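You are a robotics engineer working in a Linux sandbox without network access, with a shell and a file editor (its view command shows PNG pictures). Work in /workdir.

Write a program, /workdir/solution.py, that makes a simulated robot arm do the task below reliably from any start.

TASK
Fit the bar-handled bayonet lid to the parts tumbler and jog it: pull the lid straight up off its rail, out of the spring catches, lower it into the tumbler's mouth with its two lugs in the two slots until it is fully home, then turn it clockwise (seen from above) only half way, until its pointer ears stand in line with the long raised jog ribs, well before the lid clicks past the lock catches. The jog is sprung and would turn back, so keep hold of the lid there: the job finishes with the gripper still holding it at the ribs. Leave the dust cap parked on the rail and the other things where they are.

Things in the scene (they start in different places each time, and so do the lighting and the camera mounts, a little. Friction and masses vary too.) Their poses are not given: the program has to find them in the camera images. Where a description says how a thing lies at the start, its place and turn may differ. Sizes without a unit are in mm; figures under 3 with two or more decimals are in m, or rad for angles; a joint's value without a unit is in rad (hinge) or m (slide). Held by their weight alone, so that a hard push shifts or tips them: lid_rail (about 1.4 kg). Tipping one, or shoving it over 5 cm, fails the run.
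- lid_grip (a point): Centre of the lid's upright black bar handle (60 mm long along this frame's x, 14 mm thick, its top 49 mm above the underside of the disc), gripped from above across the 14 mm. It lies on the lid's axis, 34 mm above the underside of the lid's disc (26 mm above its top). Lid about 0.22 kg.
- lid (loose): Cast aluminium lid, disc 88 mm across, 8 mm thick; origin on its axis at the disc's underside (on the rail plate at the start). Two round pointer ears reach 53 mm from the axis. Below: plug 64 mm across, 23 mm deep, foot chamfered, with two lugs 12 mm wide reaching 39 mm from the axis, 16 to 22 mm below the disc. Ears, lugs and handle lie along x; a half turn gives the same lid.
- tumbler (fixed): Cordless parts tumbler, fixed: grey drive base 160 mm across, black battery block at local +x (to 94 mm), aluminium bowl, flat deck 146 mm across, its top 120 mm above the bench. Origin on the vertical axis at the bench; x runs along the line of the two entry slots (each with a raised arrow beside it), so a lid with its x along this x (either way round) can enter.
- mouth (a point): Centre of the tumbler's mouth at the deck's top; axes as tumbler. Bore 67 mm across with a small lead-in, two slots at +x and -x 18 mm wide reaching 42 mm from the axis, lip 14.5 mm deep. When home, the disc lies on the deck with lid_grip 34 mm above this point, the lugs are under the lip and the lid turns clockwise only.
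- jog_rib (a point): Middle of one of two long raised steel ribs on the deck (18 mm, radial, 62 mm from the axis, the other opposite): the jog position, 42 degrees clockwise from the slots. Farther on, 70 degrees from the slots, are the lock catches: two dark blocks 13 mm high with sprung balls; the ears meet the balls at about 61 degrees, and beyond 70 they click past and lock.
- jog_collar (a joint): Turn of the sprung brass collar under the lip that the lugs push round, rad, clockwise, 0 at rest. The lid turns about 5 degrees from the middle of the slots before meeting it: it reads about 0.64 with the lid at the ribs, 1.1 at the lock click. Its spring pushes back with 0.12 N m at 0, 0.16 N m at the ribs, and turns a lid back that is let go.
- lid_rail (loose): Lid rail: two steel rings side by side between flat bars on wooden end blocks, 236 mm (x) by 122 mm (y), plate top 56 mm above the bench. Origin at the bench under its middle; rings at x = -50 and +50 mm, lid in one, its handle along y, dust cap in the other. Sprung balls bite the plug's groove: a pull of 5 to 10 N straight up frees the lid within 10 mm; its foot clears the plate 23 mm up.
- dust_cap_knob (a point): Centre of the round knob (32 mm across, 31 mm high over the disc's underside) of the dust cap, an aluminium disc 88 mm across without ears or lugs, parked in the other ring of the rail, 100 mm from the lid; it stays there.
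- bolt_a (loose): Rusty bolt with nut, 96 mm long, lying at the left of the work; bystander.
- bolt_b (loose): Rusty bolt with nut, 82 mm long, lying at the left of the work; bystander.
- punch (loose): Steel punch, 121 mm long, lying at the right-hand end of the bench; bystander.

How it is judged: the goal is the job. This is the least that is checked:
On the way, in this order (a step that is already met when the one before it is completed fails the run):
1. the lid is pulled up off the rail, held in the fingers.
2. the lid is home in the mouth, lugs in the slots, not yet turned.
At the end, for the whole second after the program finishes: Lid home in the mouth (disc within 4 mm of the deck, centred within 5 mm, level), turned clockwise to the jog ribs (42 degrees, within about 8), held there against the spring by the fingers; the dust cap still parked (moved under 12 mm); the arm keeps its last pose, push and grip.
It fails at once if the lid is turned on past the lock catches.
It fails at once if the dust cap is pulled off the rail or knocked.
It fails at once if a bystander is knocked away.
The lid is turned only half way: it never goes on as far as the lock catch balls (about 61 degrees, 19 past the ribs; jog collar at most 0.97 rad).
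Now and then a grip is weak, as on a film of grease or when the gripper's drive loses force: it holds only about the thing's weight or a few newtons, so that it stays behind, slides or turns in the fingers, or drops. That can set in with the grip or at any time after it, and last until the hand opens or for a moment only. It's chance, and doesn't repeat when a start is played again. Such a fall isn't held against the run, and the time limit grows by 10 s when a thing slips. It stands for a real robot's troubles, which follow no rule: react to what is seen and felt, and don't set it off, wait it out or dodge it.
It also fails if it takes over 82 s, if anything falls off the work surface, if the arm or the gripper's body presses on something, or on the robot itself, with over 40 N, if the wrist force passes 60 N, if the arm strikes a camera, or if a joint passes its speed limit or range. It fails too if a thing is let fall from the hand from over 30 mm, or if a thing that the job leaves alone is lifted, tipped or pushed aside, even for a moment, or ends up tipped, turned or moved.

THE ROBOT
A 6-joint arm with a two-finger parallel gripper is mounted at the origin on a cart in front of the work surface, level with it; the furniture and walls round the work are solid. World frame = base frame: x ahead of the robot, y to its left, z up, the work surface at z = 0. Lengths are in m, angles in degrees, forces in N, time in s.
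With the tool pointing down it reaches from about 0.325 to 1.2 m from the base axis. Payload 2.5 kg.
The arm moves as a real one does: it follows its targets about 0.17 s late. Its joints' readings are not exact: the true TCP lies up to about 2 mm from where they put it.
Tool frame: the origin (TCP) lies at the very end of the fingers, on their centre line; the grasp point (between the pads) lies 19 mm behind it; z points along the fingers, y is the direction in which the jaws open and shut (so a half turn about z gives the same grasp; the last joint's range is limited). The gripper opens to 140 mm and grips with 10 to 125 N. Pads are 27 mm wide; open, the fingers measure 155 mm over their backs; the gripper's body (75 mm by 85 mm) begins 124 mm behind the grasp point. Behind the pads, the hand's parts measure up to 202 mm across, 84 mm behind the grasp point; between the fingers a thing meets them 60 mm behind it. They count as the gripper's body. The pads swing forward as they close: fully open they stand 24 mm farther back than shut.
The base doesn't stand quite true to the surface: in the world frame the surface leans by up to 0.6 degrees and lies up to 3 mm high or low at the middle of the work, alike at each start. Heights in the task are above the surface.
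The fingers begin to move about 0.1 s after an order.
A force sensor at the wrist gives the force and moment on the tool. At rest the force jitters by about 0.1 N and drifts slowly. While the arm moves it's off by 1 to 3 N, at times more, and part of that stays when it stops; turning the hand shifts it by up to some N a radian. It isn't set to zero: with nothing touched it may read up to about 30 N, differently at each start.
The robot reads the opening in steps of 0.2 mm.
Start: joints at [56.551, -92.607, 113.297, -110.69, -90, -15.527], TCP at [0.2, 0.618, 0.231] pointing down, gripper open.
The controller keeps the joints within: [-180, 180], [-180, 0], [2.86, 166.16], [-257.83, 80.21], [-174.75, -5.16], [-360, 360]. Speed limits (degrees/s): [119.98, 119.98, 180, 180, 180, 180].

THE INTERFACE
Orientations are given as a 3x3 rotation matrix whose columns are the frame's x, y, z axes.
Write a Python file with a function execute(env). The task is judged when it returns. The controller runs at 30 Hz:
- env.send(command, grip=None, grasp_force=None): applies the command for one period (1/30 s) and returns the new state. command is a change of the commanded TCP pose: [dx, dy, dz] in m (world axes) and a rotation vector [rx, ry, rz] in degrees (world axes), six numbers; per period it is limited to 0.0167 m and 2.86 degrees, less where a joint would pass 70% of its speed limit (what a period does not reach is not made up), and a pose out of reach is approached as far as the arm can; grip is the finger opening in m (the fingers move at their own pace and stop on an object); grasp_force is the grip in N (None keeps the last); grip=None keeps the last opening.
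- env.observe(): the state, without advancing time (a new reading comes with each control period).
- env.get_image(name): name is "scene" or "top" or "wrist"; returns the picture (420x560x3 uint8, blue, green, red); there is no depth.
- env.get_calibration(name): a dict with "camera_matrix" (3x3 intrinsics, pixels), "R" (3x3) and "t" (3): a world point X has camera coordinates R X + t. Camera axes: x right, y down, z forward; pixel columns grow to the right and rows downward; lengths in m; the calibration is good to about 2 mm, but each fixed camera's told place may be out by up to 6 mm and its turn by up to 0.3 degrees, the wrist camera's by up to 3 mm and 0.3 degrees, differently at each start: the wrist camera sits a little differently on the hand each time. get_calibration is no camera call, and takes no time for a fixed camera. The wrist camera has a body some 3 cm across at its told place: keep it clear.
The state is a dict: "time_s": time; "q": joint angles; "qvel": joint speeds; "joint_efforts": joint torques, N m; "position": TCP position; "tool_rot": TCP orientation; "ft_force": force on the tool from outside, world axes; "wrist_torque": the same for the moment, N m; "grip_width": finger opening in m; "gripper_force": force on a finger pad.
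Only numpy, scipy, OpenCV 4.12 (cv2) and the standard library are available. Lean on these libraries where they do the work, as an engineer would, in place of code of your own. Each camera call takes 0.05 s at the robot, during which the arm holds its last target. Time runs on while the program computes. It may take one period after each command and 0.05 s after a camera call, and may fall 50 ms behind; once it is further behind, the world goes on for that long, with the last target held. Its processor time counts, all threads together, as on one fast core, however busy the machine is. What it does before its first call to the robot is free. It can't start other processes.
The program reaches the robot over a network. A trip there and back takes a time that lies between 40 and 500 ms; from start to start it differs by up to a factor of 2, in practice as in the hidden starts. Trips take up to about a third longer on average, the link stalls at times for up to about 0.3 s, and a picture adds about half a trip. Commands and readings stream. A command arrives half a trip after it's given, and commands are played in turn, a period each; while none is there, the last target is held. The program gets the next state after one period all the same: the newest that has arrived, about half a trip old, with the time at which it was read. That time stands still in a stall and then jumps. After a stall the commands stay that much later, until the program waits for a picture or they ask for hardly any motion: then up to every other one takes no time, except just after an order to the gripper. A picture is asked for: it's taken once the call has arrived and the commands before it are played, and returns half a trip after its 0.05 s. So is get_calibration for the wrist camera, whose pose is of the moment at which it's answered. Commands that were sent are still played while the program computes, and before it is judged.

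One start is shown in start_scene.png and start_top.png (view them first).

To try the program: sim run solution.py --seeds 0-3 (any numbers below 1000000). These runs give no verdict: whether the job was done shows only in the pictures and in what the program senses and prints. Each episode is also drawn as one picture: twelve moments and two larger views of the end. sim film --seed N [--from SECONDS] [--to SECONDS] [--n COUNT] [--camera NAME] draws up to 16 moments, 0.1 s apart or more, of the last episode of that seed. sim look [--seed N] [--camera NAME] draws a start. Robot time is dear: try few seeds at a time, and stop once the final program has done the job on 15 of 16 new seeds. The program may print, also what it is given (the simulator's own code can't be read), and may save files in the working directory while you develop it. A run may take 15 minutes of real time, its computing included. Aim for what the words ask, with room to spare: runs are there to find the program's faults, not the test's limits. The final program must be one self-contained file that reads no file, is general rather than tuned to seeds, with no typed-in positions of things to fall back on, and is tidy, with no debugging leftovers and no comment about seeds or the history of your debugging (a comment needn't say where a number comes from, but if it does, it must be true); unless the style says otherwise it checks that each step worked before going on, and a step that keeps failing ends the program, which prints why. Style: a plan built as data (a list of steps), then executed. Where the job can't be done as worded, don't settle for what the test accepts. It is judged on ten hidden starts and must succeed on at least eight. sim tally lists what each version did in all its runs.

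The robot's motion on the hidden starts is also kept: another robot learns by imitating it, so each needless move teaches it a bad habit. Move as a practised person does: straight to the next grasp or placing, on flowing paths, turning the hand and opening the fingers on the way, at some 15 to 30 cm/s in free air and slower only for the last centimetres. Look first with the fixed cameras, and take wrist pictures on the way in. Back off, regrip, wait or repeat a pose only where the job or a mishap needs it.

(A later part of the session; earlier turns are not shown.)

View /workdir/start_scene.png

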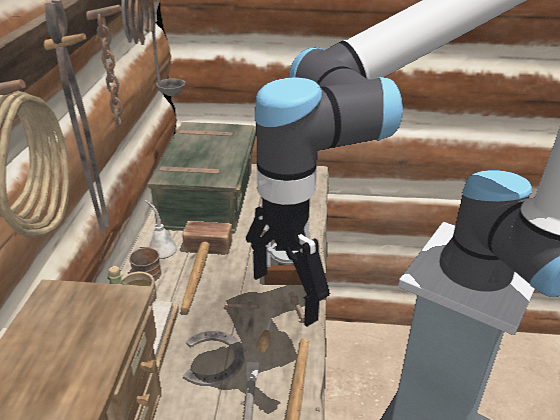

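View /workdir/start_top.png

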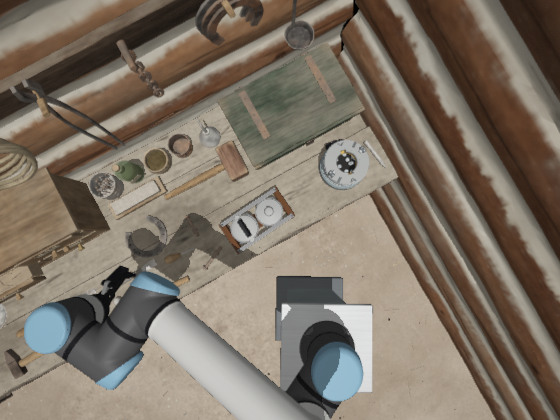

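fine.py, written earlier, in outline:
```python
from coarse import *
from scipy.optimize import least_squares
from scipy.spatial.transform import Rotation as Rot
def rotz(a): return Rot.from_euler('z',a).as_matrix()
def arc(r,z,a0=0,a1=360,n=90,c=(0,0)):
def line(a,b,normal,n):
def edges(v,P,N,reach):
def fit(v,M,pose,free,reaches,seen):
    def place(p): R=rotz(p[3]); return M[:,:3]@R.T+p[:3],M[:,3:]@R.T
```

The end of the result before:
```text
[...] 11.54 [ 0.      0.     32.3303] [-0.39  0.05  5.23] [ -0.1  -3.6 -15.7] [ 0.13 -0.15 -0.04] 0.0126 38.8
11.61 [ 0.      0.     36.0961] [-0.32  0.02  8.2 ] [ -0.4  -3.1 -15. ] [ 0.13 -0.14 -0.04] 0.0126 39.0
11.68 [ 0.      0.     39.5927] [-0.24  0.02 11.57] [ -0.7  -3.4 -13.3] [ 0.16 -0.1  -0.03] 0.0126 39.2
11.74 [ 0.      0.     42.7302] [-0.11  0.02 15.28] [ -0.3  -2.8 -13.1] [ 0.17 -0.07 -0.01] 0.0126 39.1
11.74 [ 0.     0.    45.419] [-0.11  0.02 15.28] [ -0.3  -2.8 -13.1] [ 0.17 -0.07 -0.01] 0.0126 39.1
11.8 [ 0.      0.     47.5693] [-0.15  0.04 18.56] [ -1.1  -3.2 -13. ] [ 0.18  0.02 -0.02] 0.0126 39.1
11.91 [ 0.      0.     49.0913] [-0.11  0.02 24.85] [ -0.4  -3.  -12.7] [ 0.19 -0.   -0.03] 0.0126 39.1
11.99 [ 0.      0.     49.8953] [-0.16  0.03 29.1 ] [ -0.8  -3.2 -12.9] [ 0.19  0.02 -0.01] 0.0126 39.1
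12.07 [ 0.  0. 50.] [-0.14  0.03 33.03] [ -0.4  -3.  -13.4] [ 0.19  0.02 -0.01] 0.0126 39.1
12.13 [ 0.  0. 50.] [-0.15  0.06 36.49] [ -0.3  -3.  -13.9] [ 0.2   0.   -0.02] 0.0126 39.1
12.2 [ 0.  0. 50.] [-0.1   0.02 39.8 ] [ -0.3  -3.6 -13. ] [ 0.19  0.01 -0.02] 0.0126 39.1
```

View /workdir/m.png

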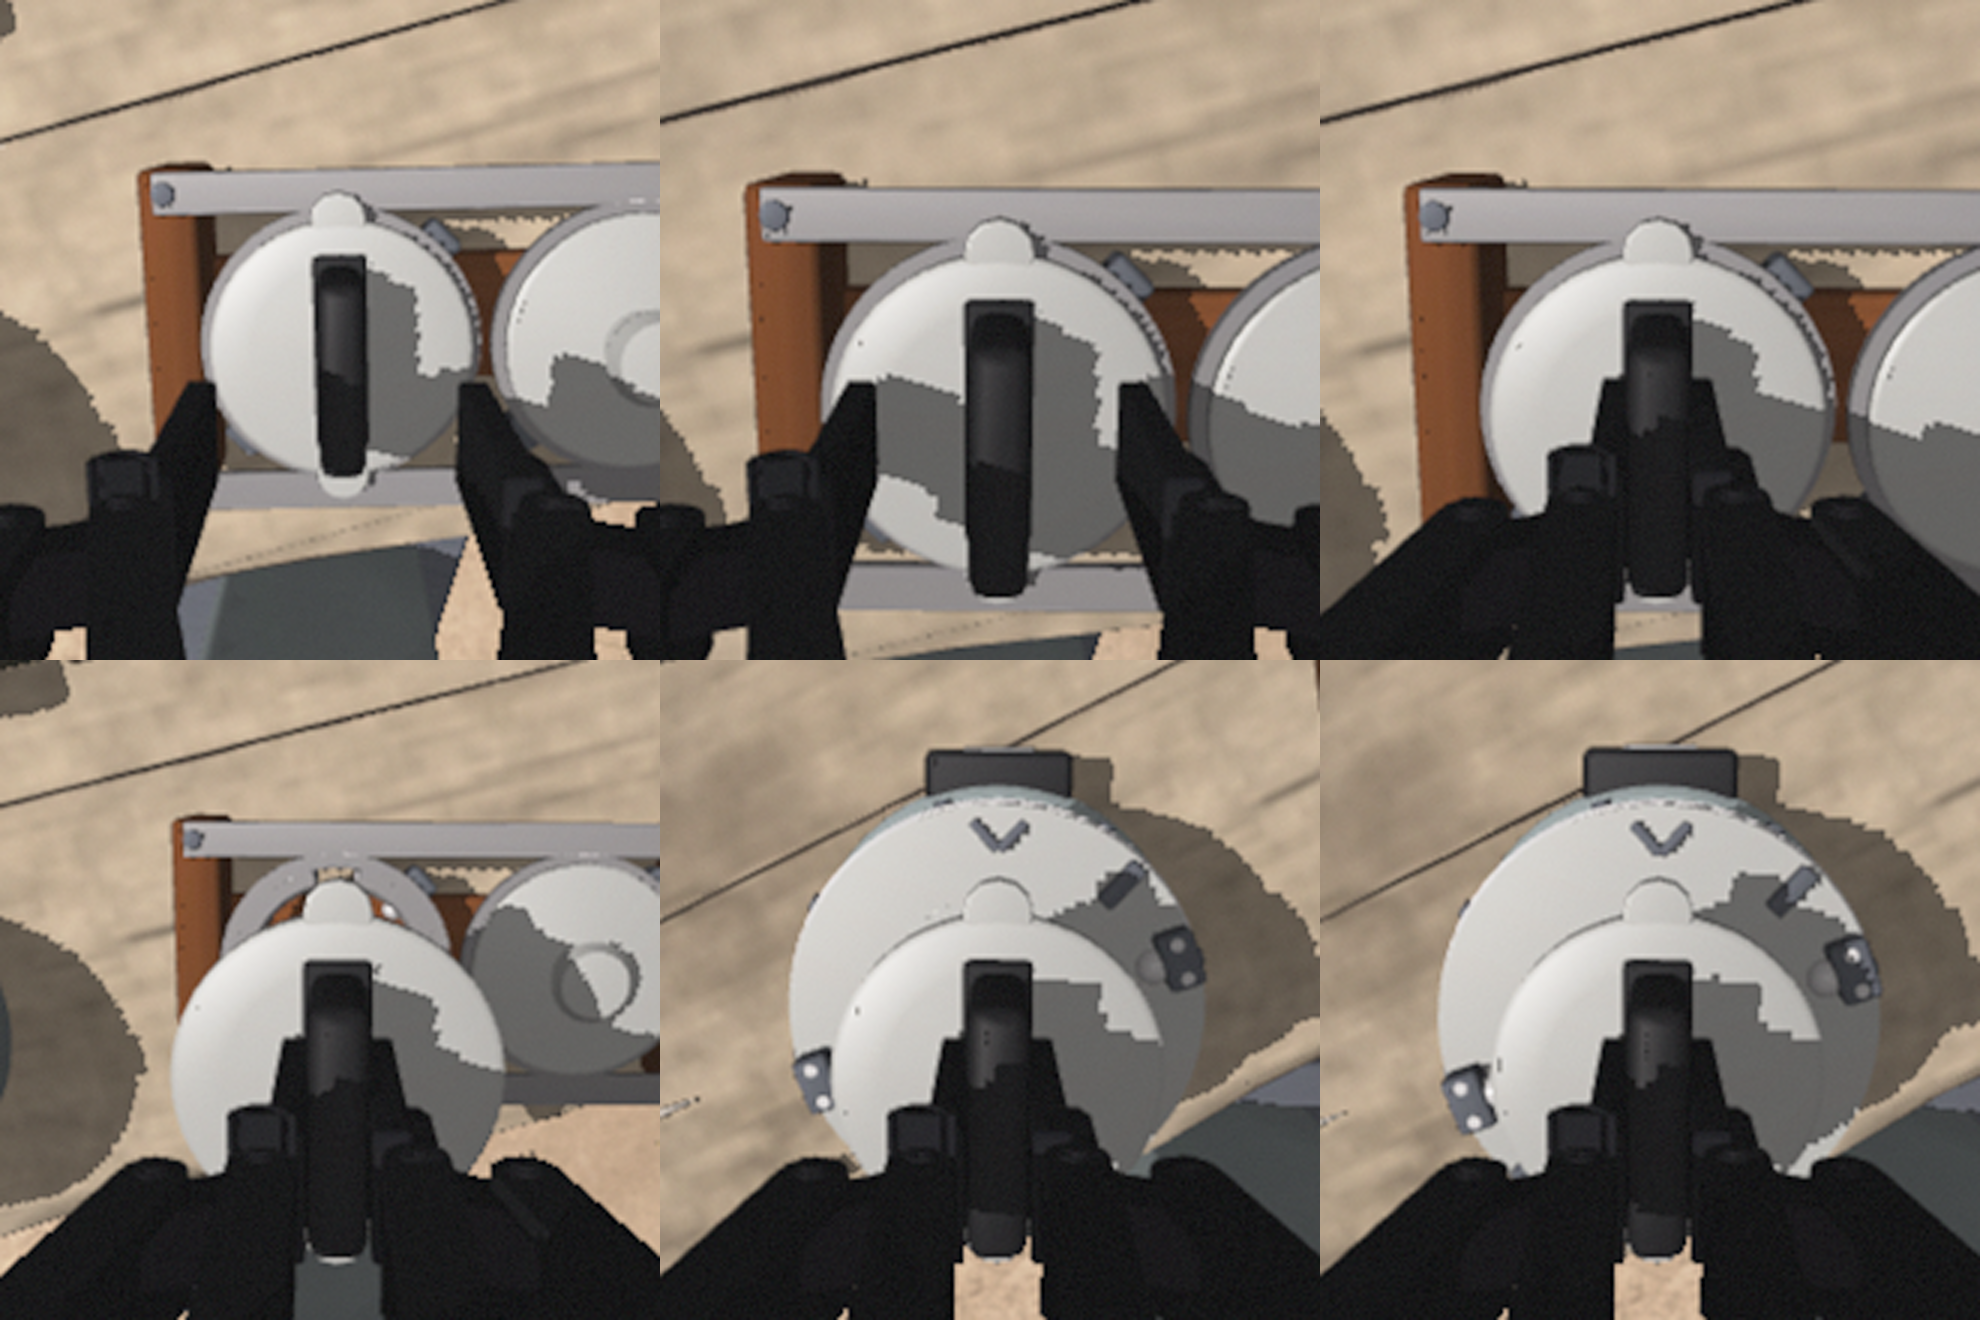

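```bash
cd /workdir; cat > t3.py <<'E'
from fine import *
import pickle
np.set_printoptions(precision=4,suppress=True,linewidth=200)
d=pickle.load(open('d/p1_0.pkl','rb'));e=pickle.load(open('d/p2_0.pkl','rb'))
def V(p):
    c=p['c'];v=View(p['im'],c['camera_matrix'],c['R'],c['t']);v.smooth=cv2.GaussianBlur(v.gray,(0,0),.5);return v
out=[]
for p,q,y in((d['pics'][1],[.6087,-.003,.124],d['y']),(e['pics'][5],[*e['q'],.12],e['y']),(e['pics'][6],[*e['q'],.12],e['y'])):
    v=V(p);M=arc(.073,0,0,360,180);P=fit(v,M,[*q,y],[0,1,2],(8,4,2,1.5),lambda uv:uv[:,1]<(300 if y>1 else 255))[0];print(P)
    a=np.radians(np.arange(-180,180,.25))[None]+y;r=np.arange(.083,.045,-.0001)[:,None]
    uv=v.project(np.stack([P[0]+r*np.cos(a),P[1]+r*np.sin(a),0*a*r+P[2]],-1)).astype(np.float32)
    im=cv2.remap(v.img,uv[...,0],uv[...,1],cv2.INTER_CUBIC);im[100,::4]=(0,0,255);im[210,::8]=(255,0,0)
    for k in (0,-42,-70,138,110): im[::6,720+4*k]=(255,0,0)
    out.append(im)
cv2.imwrite('m.png',np.vstack(out))
E
python3 t3.py
```

View /workdir/m.png

```text
[ 0.6087 -0.0032  0.1254  1.0821]
[0.4256 0.3178 0.1195 0.0698]
[0.4257 0.3175 0.1179 0.0698]
```

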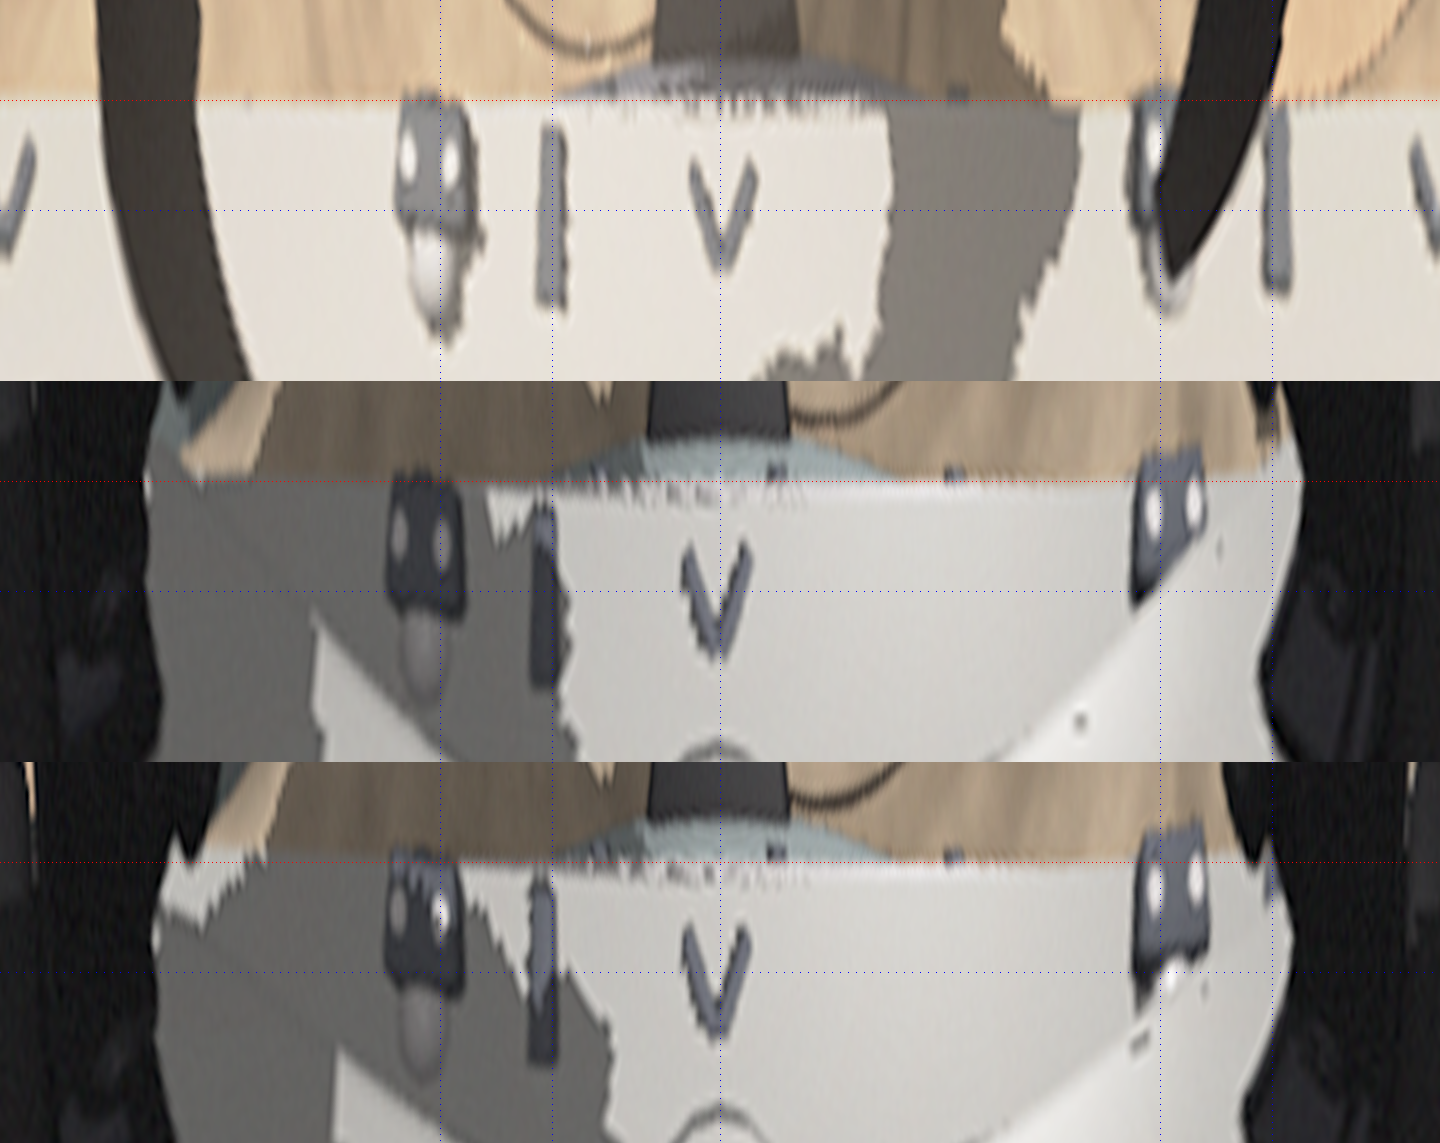

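```bash
cd /workdir; cat > vision.py <<'E'
import itertools

import cv2
import numpy as np
from scipy.optimize import least_squares
from scipy.spatial.transform import Rotation

cv2.setNumThreads(1)

# ---------------------------------------------------------------- dimensions (m, rad)
DECK_Z = 0.120
RAIL_Z = 0.056
PLUG_DEPTH = 0.023
JOG_TURN = np.radians(42)
CATCH_TURN = np.radians(70)
UP = np.array([0.0, 0.0, 1.0])
X, Y, Z, RX, RY, RZ = range(6)


def rot_z(angle):
    return Rotation.from_euler("z", angle).as_matrix()


class Pose:
    """A rigid frame: origin p and axes R."""

    def __init__(self, p, R):
        self.p, self.R = np.array(p, float), np.array(R, float)

    def __matmul__(self, other):
        return Pose(self.p + self.R @ other.p, self.R @ other.R)

    def inv(self):
        return Pose(-self.R.T @ self.p, self.R.T)

    def apply(self, points):
        return points @ self.R.T + self.p

    def nudged(self, d):
        """Shifted by d[:3] and turned by d[3:], both along its own axes."""
        return self @ Pose(d[:3], Rotation.from_rotvec(d[3:]).as_matrix())

    def raised(self, dz):
        return Pose(self.p + dz * UP, self.R)

    @property
    def yaw(self):
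        return np.arctan2(self.R[1, 0], self.R[0, 0])


# ---------------------------------------------------------------- outlines
# An outline has one row per edge point: place, normal (towards the lower value), channel.
BRIGHTNESS, COOLNESS = 0, 1


def arc(radius, z, start, stop, count, x=0.0, channel=BRIGHTNESS):
    angles = np.radians(np.linspace(start, stop, count))
    normals = np.c_[np.cos(angles), np.sin(angles), np.zeros(count)]
    return np.c_[normals * radius + [x, 0, z], normals, np.full(count, channel)]


def line(a, b, z, count):
    """A straight edge from a to b with the dark side on its left."""
    along = np.subtract(b, a) / np.linalg.norm(np.subtract(b, a))
    return np.c_[np.linspace(a, b, count), np.tile([z, -along[1], along[0], 0, BRIGHTNESS], (count, 1))]


def dark_strip(a, b, width, z, count):
    along = np.subtract(b, a) / np.linalg.norm(np.subtract(b, a))
    side = np.array([-along[1], along[0]]) * width / 2
    return np.vstack([line(a - side, b - side, z, count), line(b + side, a + side, z, count)])


def turned(outline, angle):
    R = rot_z(angle)
    return np.c_[outline[:, :3] @ R.T, outline[:, 3:6] @ R.T, outline[:, 6]]


HANDLE_SIDES = dark_strip((-0.022, 0), (0.022, 0), 0.0152, 0.047, 16)
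HANDLE_FOOT = np.vstack([line((0.033, -0.006), (0.033, 0.006), 0.008, 12),
                         dark_strip((0.026, 0), (0.0315, 0), 0.017, 0.008, 4)])
HANDLE_FAR_END = line((-0.029, 0.004), (-0.029, -0.004), 0.048, 8)
EAR = arc(0.009, 0.008, -70, 70, 12, x=0.044)
DISC = arc(0.044, 0.008, 16, 164, 40)
LID = np.vstack([HANDLE_SIDES, HANDLE_FOOT, HANDLE_FAR_END, EAR, DISC, turned(np.vstack([EAR, DISC]), np.pi)])

RIM = np.vstack([arc(0.073, 0, 56, 304, 125, channel=COOLNESS), arc(0.073, 0, -40, 40, 21)])
ARROW = np.vstack([dark_strip((0.0600, s * 0.0027), (0.0655, s * 0.0078), 0.003, 0.001, 5) for s in (-1, 1)])
RIB = turned(np.vstack([dark_strip((0.055, 0), (0.069, 0), 0.0062, 0.003, 8),
                        line((0.053, 0.002), (0.053, -0.002), 0.003, 3)]), -JOG_TURN)
CATCH = turned(dark_strip((0.062, 0), (0.070, 0), 0.020, 0.012, 5), -CATCH_TURN)
DECK = np.vstack([RIM, ARROW, RIB, CATCH, turned(CATCH, np.pi)])


def fingertips(opening):
    """The tips' edges in the tool frame, for an opening of some 60 mm."""
    w, z = opening / 2, -0.003
    return np.vstack([line((-0.010, w), (0.011, w), z, 12), line((0.011, -w), (-0.010, -w), z, 12),
                      line((0.0135, w + 0.0015), (0.0135, w + 0.005), z, 4),
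                      line((0.0135, -w - 0.005), (0.0135, -w - 0.0015), z, 4)])


# ---------------------------------------------------------------- pictures
class View:
    """A picture with the pose of its camera; for the wrist, also the hand that hides part of it."""

    def __init__(self, image, K, camera, hand=None, opening=0.0):
        self.K, self.camera, self.hand, self.opening = K, camera, hand, opening
        colour = cv2.GaussianBlur(image.astype(np.float32), (0, 0), 0.5)
        self.channels = [cv2.cvtColor(colour, cv2.COLOR_BGR2GRAY), 1.5 * (colour[..., 0] - colour[..., 2])]

    def project(self, points):
        rays = (points - self.camera.p) @ (self.camera.R @ self.K.T)
        return rays[..., :2] / rays[..., 2:]

    def sample(self, image, uv):
        uv = uv.astype(np.float32)
        return cv2.remap(image, uv[..., 0], uv[..., 1], cv2.INTER_CUBIC, borderMode=cv2.BORDER_REPLICATE)

    def locate(self, outline, pose):
        """Pixels and image normals of an outline, and which of its points the fingers leave in sight."""
        points = pose.apply(outline[:, :3])
        uv = self.project(points)
        normals = self.project(points + 1e-3 * outline[:, 3:6] @ pose.R.T) - uv
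        normals /= np.linalg.norm(normals, axis=1, keepdims=True)
        if self.hand is None:
            return uv, normals, np.ones(len(uv), bool)
        to_hand = self.hand.inv()
        eye = to_hand.apply(self.camera.p)
        rays = to_hand.apply(points) - eye
        at_pads = eye + rays * ((0.0135 - eye[0]) / np.minimum(rays[:, :1], -1e-6))
        behind_tip, beside_pad = -at_pads[:, 2], np.abs(at_pads[:, 1]) - self.opening / 2
        hidden = (behind_tip > -0.004) & (beside_pad > -0.002) & (beside_pad < 0.012 + 0.4 * behind_tip)
        return uv, normals, ~hidden

    def edges(self, outline, uv, normals, reach):
        """Offset along each normal of the strongest edge within reach (pixels), and whether there is one."""
        steps = np.arange(-reach - 0.5, reach + 0.51, 0.25)
        across = uv[:, None] + normals[:, None] * steps[:, None]
        bright, cool = (self.sample(channel, across) for channel in self.channels)
        profile = np.where(outline[:, 6:] == COOLNESS, cool, bright)
        fall, steps = profile[:, :-4] - profile[:, 4:], steps[2:-2]
        best = (fall * np.exp(-0.25 * (steps / reach) ** 2)).argmax(axis=1)
        rows = np.arange(len(best))
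        found = (best > 0) & (best < len(steps) - 1) & (fall[rows, best] > 0.04 * (bright[rows, best] + 10))
        return steps[best], found

    def seek(self, outline, pose, shifts, heights=(0,), turns=(0,)):
        """The pose, of a grid round the given one, whose outline lies best on the picture's edges."""
        brightness = cv2.GaussianBlur(self.channels[BRIGHTNESS], (0, 0), 1.5) + 10
        slopes = []
        for channel in self.channels:
            soft = cv2.GaussianBlur(channel, (0, 0), 1.5)
            slope = np.dstack([cv2.Sobel(soft, -1, *d) / (8 * brightness) for d in ((1, 0), (0, 1))])
            slopes.append(slope / (cv2.magnitude(slope[..., 0], slope[..., 1]) + 0.04)[..., None])
        grid = np.array([(x, y, 0) for x in shifts for y in shifts]) @ pose.R.T
        best_score, best = -np.inf, pose
        for height, turn in itertools.product(heights, turns):
            trial = pose.nudged([0, 0, height, 0, 0, turn])
            _, normals, seen = self.locate(outline, trial)
            score = np.zeros(len(grid))
            for channel, slope in enumerate(slopes):
                use = seen & (outline[:, 6] == channel)
                if use.any():
                    uv = self.project(trial.apply(outline[use, :3]) + grid[:, None]).astype(np.float32)
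                    falls = -np.einsum("gpk,pk->gp", cv2.remap(slope, uv, None, cv2.INTER_LINEAR), normals[use])
                    score += np.maximum(falls, 0).sum(axis=1) / seen.sum()
            if score.max() > best_score:
                best_score, best = score.max(), Pose(trial.p + grid[score.argmax()], trial.R)
        return best

    def fit(self, outline, pose, free, reaches=(3, 2, 1.5)):
        """Refines the free coordinates of a pose; also gives the share of the outline found on edges."""
        basis = np.diag([1e-3, 1e-3, 1e-3, 0.02, 0.02, 0.02])[:, list(free)]
        for reach in reaches:
            uv, normals, seen = self.locate(outline, pose)
            offsets, found = self.edges(outline, uv, normals, reach)
            use = seen & found
            if use.sum() < 12:
                return pose, 0.0
            J = np.column_stack([((self.project(pose.nudged(d).apply(outline[:, :3])) - uv) * normals).sum(axis=1)
                                 for d in basis.T])
            J = np.vstack([J[use], 0.05 * np.eye(len(free))])
            wanted = np.r_[offsets[use], np.zeros(len(free))]
            result = least_squares(lambda x: J @ x - wanted, np.zeros(len(free)), jac=lambda x: J,
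                                   loss="cauchy", f_scale=reach / 4, max_nfev=15)
            pose = pose.nudged(basis @ result.x)
        return pose, np.sum(np.abs(result.fun[:-len(free)]) < 0.75) / seen.sum()
E
cat > t4.py <<'E'
from vision import *
import pickle,time
np.set_printoptions(precision=4,suppress=True,linewidth=200)
d=pickle.load(open('d/p1_0.pkl','rb'));e=pickle.load(open('d/p2_0.pkl','rb'))
def V(p,f):
    c=p['c'];s=p['d'];H=Pose(s['position'],s['tool_rot']);C=Pose(-c['R'].T@c['t']-H.R@f,c['R'].T)
    return View(p['im'],c['camera_matrix'],C,H,s['grip_width'])
def draw(v,im,M,P):
    uv,n,seen=v.locate(M,P);o,f=v.edges(M,uv,n,1.5)
    for u,s,ff,oo in zip(uv,seen,f,o):
        if s: cv2.circle(im,tuple(((u+.5)*4).astype(int)),2,(0,160,0) if ff and abs(oo)<.75 else (0,0,255),-1)
out=[]
f1=np.array([-.0013,-.0023,0]);f2=e['f'][:3]
for p,q,y,f in((d['pics'][1],d['q'],d['y'],f1),(e['pics'][5],e['q'],e['y'],f2),(e['pics'][6],e['q'],e['y'],f2)):
    t=time.process_time();v=V(p,f)
    P=v.seek(DECK,Pose([*q,.12],rot_z(y)),np.arange(-.02,.021,.002),(0,),np.radians([-3,0,3]));P,sc=v.fit(DECK,P,(X,Y,Z,RZ));print(P.p,np.degrees(P.yaw),sc,time.process_time()-t)
    im=cv2.resize(p['im'],None,fx=4,fy=4,interpolation=cv2.INTER_CUBIC);draw(v,im,DECK,P);out.append(im[480:1200,820:1480])
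for i in (1,2,3,4,5,6):
    p=e['pics'][i];v=V(p,f2);t=time.process_time()
    P=Pose(e['L'][:3]-e['pics'][1]['R']@f2,rot_z(e['L'][3]))
    if i>3: P=v.hand@hold
    P,sc=v.fit(LID,P,(X,Y,Z,RZ) if i<3 else (X,Y,Z))
    if i==3: hold=v.hand.inv()@P
    print(p['tag'],P.p,np.degrees(P.yaw),(v.hand.inv()@P).p,sc,time.process_time()-t)
    im=cv2.resize(p['im'],None,fx=4,fy=4,interpolation=cv2.INTER_CUBIC);draw(v,im,LID,P)
    if i in(1,4,6):out.append(im[560:1280,820:1480])
cv2.imwrite('m.png',np.vstack([np.hstack(out[:3]),np.hstack(out[3:])]))
E
python3 t4.py
```

View /workdir/m.png

```text
[ 0.6112 -0.0031  0.1251] 62.150443861171055 0.7894736842105263 0.054594411000000065
[0.4278 0.3187 0.1203] 3.0650880952954824 0.7172413793103448 0.041380138000000066
[0.4282 0.3182 0.1196] 3.163110369879988 0.676056338028169 0.038988132000000064
lid [0.5303 0.1049 0.0536] 16.358896269053616 [0.0009 0.0014 0.0864] 0.9367088607594937 0.006651467999999827
open [0.5297 0.1049 0.0541] 16.153739410887198 [-0.0006 -0.0001  0.0168] 0.8068965517241379 0.008291504999999866
shut [0.53   0.1049 0.0548] 16.47366724152982 [-0.0005 -0.0001  0.0164] 0.9247311827956989 0.0072151590000000265
inhand [0.5297 0.105  0.1935] 16.47518498208594 [-0.0005 -0.0002  0.0163] 0.9361702127659575 0.006373962000000066
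h21 [0.429  0.3189 0.1929] 3.999780146112404 [-0.0008  0.      0.0169] 0.7741935483870968 0.00641310500000003
h19 [0.4291 0.3188 0.1729] 3.999761552751815 [-0.0008  0.0001  0.0169] 0.7204301075268817 0.006504551999999997
```

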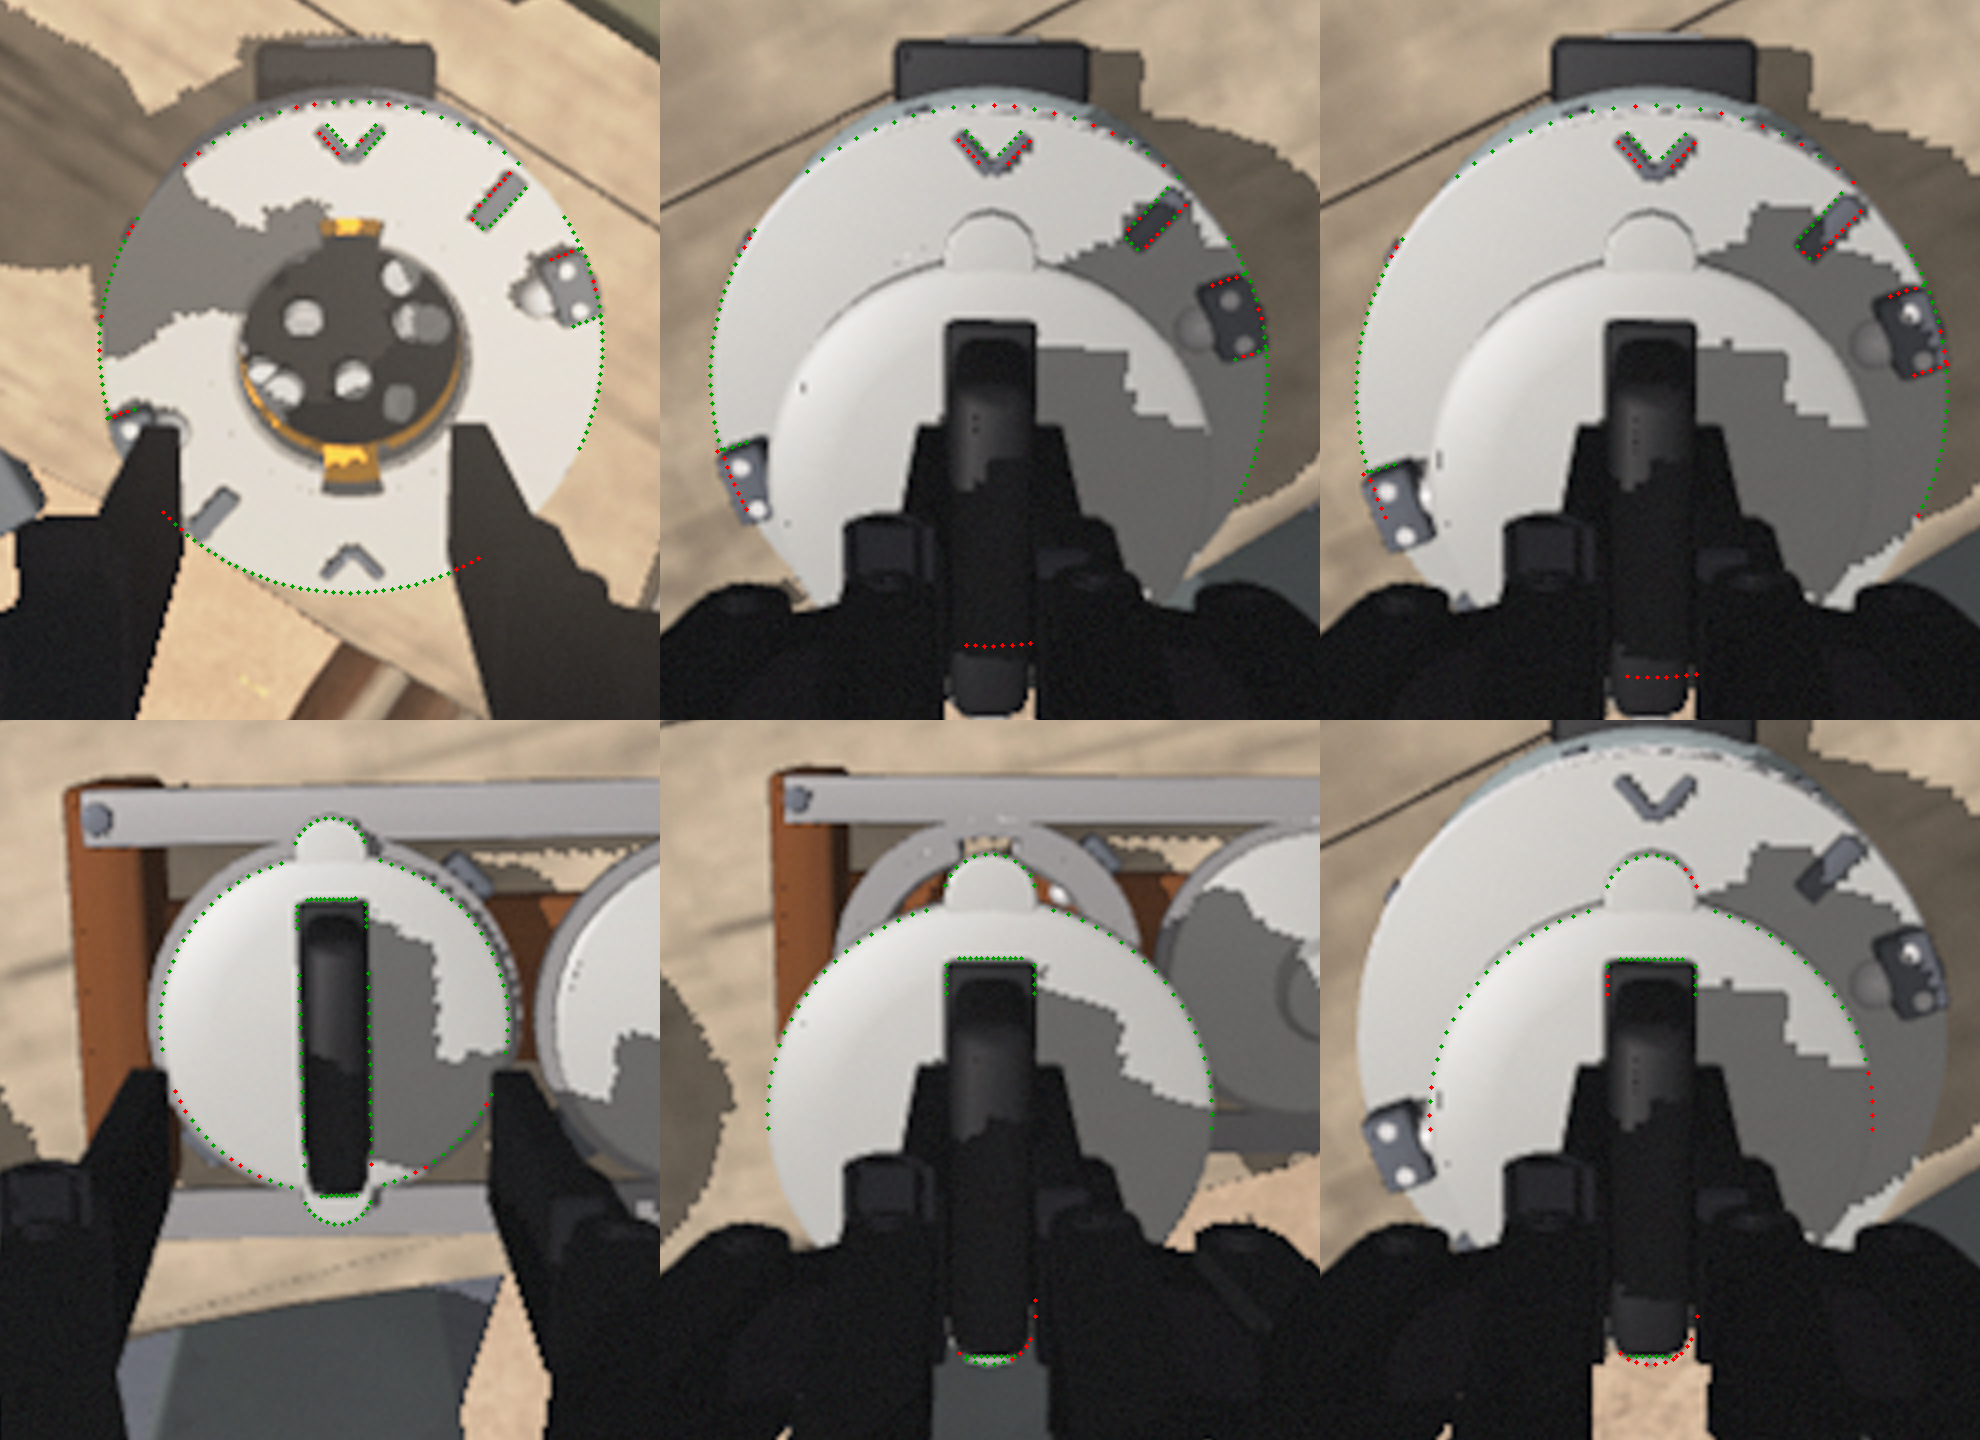

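```bash
cd /workdir; python3 -c "
import cv2,numpy as np
im=[cv2.resize(cv2.imread(f'tops/{i}.png')[120:270,170:400],None,fx=3.5,fy=3.5,interpolation=cv2.INTER_CUBIC) for i in (11,20,23,14)]
cv2.imwrite('m.png',np.vstack([np.hstack(im[:2]),np.hstack(im[2:4])]))"
```

View /workdir/m.png

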